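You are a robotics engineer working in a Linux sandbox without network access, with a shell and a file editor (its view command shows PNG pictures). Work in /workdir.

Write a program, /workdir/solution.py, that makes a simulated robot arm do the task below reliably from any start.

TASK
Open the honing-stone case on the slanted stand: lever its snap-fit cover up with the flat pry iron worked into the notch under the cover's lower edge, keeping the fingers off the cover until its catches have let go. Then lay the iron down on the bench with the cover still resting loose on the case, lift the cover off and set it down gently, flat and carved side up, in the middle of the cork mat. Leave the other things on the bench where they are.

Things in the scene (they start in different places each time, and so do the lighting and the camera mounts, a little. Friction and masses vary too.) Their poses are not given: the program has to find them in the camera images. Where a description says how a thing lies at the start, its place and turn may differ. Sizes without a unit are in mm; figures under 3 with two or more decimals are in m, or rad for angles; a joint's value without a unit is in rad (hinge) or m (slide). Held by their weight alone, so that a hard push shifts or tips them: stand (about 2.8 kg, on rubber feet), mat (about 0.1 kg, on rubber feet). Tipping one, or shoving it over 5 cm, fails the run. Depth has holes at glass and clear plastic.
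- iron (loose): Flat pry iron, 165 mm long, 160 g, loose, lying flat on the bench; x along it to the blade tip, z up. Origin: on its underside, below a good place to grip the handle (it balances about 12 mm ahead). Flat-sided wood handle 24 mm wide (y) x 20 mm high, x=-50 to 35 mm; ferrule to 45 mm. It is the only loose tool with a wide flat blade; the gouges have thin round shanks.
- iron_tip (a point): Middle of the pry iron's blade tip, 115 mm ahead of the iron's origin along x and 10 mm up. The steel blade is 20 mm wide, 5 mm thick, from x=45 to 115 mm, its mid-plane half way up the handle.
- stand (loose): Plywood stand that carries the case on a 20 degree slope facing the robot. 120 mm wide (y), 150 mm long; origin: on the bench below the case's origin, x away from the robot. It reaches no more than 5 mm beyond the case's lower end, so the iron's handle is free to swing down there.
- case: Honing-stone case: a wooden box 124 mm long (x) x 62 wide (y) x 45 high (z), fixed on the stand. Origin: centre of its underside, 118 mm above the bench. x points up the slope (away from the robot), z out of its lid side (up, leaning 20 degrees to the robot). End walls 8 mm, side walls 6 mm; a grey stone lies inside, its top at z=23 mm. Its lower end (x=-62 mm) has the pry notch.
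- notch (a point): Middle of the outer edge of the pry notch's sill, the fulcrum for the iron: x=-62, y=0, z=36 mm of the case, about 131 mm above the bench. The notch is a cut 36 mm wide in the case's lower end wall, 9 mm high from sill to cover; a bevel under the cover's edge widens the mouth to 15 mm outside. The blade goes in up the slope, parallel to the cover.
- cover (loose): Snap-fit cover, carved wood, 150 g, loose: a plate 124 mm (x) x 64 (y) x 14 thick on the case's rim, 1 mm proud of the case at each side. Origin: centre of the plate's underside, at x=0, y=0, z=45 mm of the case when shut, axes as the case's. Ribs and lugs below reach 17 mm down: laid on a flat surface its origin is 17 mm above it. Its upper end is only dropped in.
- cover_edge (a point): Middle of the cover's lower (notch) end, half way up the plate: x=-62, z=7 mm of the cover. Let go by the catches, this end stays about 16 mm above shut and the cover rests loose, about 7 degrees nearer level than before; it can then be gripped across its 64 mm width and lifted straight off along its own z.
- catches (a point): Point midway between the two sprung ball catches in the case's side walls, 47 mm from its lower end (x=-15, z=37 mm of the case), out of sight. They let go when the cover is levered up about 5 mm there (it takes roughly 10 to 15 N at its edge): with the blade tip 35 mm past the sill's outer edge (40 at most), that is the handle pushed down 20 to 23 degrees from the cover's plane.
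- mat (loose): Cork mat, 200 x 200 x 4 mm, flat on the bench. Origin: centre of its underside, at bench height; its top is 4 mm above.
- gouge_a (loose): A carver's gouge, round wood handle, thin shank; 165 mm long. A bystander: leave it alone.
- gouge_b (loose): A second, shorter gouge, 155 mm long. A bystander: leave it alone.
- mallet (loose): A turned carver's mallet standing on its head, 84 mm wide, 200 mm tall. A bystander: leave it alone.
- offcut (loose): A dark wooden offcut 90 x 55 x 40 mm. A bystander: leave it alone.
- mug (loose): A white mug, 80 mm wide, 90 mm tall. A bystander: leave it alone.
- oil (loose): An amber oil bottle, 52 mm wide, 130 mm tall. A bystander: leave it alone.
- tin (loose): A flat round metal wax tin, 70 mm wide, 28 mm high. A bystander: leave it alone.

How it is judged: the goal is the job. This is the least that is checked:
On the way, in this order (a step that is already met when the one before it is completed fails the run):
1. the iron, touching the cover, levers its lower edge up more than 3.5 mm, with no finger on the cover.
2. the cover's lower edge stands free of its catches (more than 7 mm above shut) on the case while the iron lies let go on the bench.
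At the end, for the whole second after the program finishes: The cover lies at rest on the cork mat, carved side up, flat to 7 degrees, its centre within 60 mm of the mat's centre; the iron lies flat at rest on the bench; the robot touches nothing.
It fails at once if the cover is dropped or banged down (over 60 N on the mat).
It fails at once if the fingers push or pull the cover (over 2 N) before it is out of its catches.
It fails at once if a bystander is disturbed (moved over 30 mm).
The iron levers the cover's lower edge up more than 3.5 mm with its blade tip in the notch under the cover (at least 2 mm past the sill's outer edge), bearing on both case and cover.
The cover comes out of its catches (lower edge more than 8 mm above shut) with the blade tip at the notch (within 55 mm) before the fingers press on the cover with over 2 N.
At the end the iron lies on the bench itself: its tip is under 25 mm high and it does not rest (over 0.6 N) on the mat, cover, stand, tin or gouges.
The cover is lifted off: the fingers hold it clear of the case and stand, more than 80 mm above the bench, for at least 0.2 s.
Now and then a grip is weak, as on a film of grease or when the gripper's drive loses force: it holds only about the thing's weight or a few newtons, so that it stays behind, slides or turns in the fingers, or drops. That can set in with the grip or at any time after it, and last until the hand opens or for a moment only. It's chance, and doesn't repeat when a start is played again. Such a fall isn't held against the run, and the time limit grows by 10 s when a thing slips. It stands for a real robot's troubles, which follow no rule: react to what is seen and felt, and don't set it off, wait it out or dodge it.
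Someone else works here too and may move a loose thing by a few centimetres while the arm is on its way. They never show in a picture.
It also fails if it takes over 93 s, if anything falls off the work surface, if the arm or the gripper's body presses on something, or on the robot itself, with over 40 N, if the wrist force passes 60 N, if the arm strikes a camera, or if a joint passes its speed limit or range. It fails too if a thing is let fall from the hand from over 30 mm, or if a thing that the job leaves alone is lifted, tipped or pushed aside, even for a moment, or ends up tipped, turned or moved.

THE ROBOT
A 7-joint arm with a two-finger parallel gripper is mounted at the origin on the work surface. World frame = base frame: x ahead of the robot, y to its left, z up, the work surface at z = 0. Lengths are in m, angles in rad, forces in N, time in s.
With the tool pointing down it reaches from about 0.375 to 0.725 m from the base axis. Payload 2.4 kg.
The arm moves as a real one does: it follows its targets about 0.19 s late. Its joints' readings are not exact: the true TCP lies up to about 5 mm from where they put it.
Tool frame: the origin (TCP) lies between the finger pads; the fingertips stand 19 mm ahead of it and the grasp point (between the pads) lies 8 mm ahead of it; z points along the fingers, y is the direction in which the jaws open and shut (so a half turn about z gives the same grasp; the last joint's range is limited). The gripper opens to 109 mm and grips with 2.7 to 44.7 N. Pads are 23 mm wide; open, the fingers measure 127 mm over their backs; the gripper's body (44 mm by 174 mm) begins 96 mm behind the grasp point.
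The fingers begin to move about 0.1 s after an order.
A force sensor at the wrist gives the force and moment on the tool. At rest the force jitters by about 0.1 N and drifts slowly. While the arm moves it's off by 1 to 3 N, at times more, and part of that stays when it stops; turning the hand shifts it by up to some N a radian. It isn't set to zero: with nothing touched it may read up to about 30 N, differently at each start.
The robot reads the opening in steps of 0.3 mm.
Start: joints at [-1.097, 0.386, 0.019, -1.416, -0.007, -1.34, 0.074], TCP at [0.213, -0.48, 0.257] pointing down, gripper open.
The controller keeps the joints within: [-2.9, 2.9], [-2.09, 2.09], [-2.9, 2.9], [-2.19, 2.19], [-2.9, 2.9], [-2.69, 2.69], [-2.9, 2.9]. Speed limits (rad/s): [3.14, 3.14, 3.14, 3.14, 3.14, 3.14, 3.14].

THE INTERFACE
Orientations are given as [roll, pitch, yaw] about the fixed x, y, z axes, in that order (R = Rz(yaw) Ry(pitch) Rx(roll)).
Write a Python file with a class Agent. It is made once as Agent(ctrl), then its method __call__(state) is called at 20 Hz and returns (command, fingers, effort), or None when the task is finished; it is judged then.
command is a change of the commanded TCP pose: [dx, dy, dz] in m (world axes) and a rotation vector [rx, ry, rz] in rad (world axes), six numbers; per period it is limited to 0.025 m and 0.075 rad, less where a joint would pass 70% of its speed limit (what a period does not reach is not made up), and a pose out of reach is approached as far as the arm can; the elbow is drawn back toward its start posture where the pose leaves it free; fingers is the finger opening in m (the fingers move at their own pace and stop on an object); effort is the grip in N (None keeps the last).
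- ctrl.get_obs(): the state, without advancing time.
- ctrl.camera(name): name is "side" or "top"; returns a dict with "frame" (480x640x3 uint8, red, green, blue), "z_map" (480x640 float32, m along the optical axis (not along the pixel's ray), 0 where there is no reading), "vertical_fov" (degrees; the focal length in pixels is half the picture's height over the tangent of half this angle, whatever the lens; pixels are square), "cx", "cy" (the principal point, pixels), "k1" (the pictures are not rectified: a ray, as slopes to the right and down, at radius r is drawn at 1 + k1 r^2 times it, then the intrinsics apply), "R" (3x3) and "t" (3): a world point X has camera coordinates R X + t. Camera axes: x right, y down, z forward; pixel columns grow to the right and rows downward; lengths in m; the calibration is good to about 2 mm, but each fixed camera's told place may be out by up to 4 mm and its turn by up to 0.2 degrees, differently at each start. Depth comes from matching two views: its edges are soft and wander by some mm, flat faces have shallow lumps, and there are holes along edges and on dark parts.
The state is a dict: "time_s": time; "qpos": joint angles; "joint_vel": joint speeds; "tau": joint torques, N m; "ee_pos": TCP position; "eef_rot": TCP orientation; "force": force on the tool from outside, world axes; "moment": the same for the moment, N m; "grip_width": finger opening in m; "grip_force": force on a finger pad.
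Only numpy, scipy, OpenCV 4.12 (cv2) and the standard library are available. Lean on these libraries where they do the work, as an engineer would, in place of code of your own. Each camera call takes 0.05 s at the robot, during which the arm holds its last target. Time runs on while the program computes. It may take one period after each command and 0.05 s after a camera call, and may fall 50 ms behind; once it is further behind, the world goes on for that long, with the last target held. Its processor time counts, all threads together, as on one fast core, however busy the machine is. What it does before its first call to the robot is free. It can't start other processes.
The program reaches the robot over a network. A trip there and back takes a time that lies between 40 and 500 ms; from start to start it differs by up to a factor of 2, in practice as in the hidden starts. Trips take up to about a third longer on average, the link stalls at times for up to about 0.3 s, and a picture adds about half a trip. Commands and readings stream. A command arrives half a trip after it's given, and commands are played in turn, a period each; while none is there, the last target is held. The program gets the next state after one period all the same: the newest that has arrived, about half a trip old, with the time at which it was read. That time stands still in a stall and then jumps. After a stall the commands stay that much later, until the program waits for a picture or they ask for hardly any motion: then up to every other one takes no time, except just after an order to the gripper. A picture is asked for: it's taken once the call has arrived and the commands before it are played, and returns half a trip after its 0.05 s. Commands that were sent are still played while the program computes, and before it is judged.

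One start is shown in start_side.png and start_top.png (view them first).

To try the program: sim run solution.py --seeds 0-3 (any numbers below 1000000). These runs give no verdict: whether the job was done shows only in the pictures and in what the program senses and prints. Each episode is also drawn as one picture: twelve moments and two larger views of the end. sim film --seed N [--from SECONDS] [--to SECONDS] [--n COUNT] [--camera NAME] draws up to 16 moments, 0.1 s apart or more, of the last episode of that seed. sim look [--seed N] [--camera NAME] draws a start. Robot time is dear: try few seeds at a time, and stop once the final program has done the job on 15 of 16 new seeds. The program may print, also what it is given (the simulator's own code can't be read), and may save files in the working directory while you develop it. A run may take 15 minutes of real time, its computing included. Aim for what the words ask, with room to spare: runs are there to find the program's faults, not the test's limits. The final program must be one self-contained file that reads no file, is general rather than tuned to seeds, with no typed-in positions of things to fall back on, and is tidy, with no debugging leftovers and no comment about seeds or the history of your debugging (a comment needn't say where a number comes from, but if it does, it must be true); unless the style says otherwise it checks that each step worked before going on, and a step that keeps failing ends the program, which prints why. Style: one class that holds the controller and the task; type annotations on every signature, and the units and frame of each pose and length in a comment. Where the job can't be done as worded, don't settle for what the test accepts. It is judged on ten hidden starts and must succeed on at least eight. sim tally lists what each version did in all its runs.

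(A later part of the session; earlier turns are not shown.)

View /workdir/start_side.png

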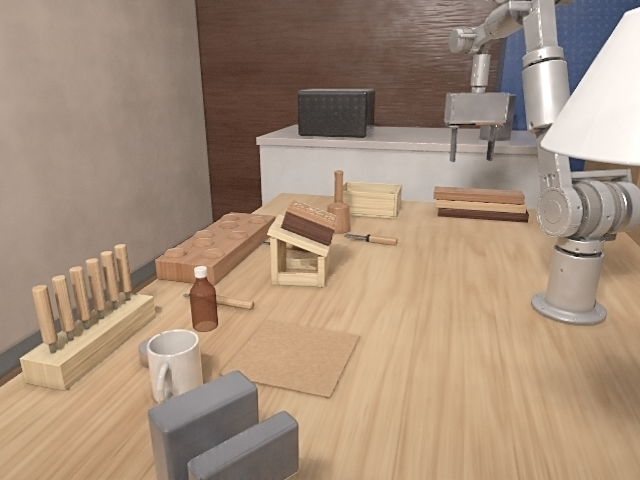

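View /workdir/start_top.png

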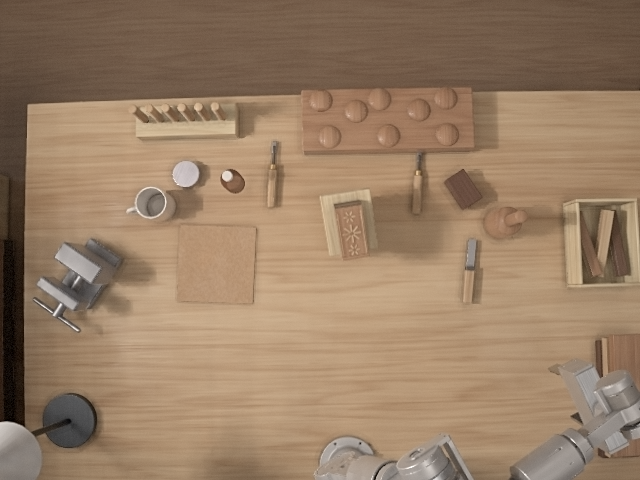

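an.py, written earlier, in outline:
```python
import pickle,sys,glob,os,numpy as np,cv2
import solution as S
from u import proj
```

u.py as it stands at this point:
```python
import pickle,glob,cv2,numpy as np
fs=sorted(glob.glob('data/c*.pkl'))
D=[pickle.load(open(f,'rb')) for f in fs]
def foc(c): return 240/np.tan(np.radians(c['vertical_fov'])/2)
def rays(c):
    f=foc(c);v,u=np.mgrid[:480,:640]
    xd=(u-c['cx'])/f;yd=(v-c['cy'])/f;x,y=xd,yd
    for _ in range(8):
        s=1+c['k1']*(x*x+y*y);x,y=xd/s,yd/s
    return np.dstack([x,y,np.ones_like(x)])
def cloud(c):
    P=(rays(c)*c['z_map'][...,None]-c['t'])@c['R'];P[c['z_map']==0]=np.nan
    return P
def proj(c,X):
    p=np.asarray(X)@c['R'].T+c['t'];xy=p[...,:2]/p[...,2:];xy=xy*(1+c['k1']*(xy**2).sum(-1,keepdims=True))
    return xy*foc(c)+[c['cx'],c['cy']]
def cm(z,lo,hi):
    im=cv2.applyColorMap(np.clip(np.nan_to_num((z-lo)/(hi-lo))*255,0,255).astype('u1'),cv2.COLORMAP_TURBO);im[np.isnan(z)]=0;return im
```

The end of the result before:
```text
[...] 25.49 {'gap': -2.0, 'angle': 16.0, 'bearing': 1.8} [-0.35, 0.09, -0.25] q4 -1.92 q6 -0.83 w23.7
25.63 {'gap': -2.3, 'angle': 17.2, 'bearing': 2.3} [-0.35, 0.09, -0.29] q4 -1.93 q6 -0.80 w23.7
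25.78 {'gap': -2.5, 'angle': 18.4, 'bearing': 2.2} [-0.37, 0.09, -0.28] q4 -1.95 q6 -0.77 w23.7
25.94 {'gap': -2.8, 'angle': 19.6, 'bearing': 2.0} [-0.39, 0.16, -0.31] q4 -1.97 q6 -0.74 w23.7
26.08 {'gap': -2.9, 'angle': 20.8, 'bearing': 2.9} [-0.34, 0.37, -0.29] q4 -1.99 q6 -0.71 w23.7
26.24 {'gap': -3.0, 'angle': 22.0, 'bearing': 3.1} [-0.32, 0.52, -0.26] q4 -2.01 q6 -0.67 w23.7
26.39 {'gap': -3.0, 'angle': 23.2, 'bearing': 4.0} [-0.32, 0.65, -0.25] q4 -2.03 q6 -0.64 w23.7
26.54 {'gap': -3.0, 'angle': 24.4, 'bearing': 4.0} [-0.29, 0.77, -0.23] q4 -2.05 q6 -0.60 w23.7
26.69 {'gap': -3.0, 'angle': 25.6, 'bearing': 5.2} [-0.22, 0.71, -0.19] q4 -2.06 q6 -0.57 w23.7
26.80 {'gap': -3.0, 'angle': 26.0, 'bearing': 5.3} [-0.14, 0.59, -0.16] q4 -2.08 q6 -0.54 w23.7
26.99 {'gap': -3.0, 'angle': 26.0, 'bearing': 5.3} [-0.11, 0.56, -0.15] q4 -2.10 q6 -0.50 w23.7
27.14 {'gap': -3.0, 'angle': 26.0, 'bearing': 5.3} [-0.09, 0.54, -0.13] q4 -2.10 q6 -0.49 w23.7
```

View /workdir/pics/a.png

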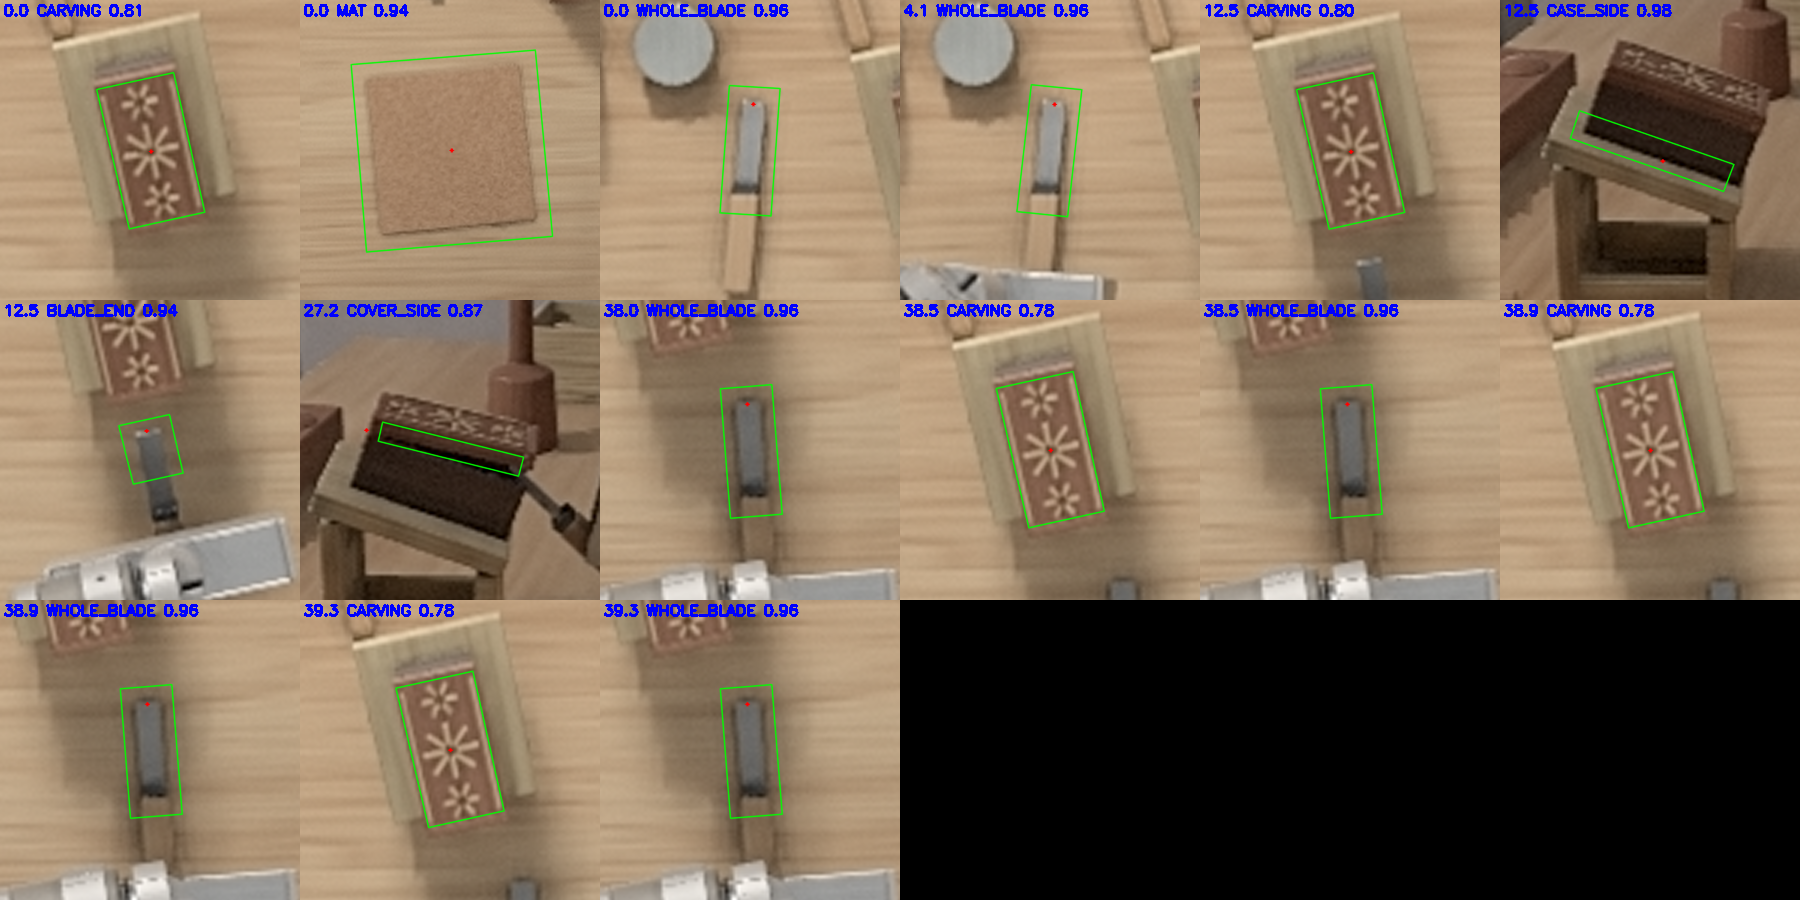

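```bash
cd /workdir; sim film --seed 1 --from 23 --to 31 --n 12 --camera side; cat > v.py <<'E'
from an import *
from u import cm
L,V,M,T=load()
class C:
    def camera(s,n): return s.v
c=C();a=S.Agent(c);ims=[]
for st,n,v in V[:6]:
    if n=='top':
        c.v=v;a.state=st;a._look(n);ims.append(cv2.resize(cm(a.heights[::-1,::-1][:160,60:300],0,.2),None,fx=3,fy=3,interpolation=0))
cv2.imwrite('pics/b.png',np.vstack([np.hstack(ims[:2]),np.hstack(ims[2:4])]))
E
python3 v.py; ls -t pics | head -3
```

View /workdir/pics/b.png

```text
picture: /workdir/pics/part_0_1.png
b.png
part_0_1.png
a.png
```

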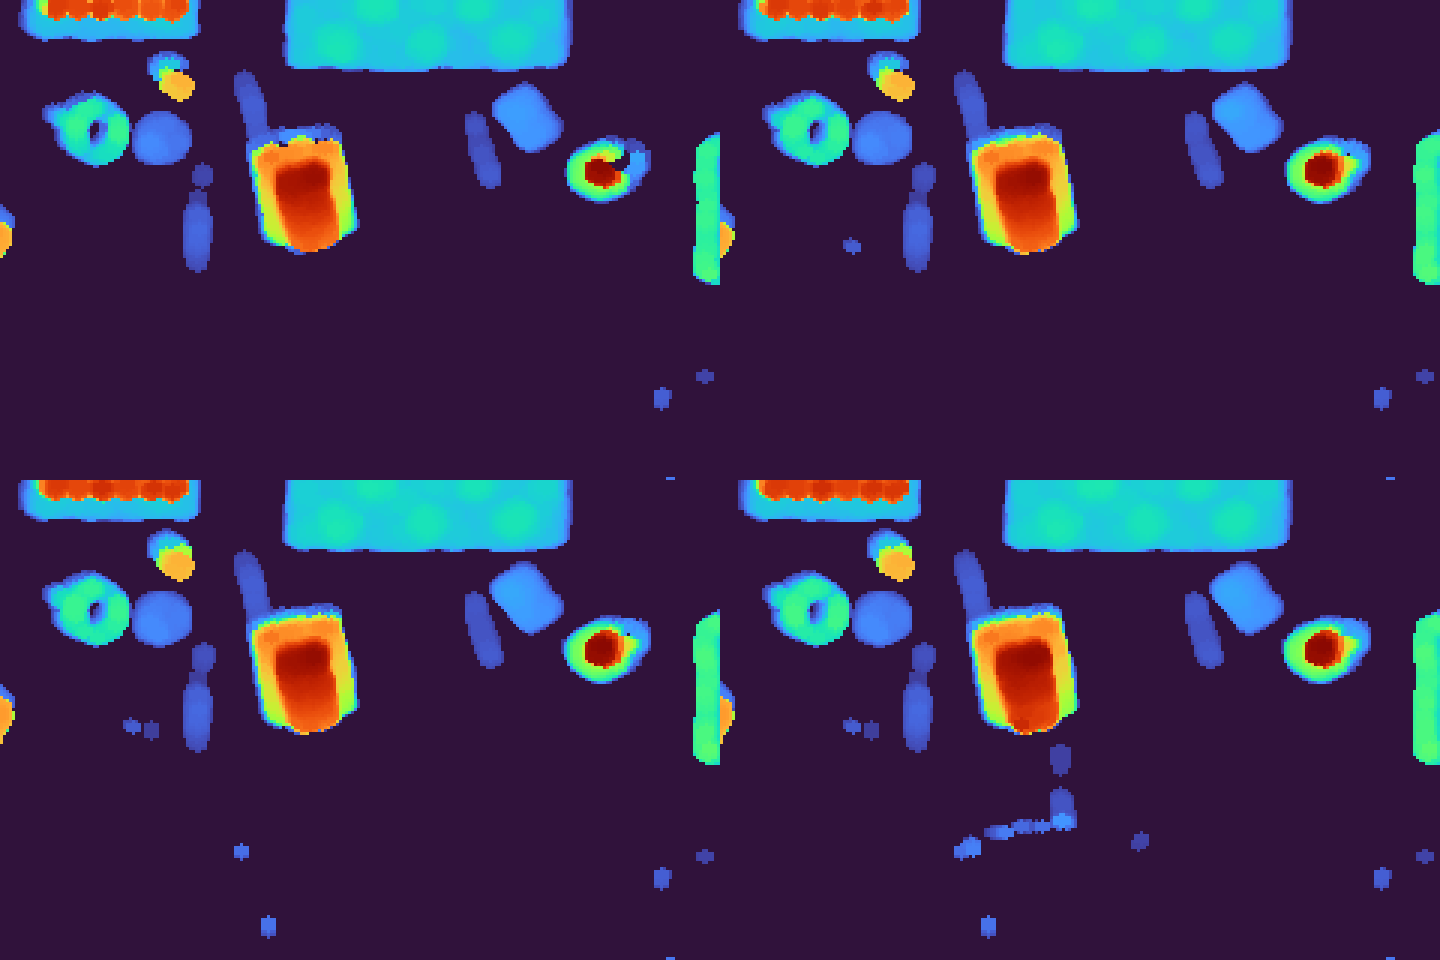

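View /workdir/pics/part_0_1.png

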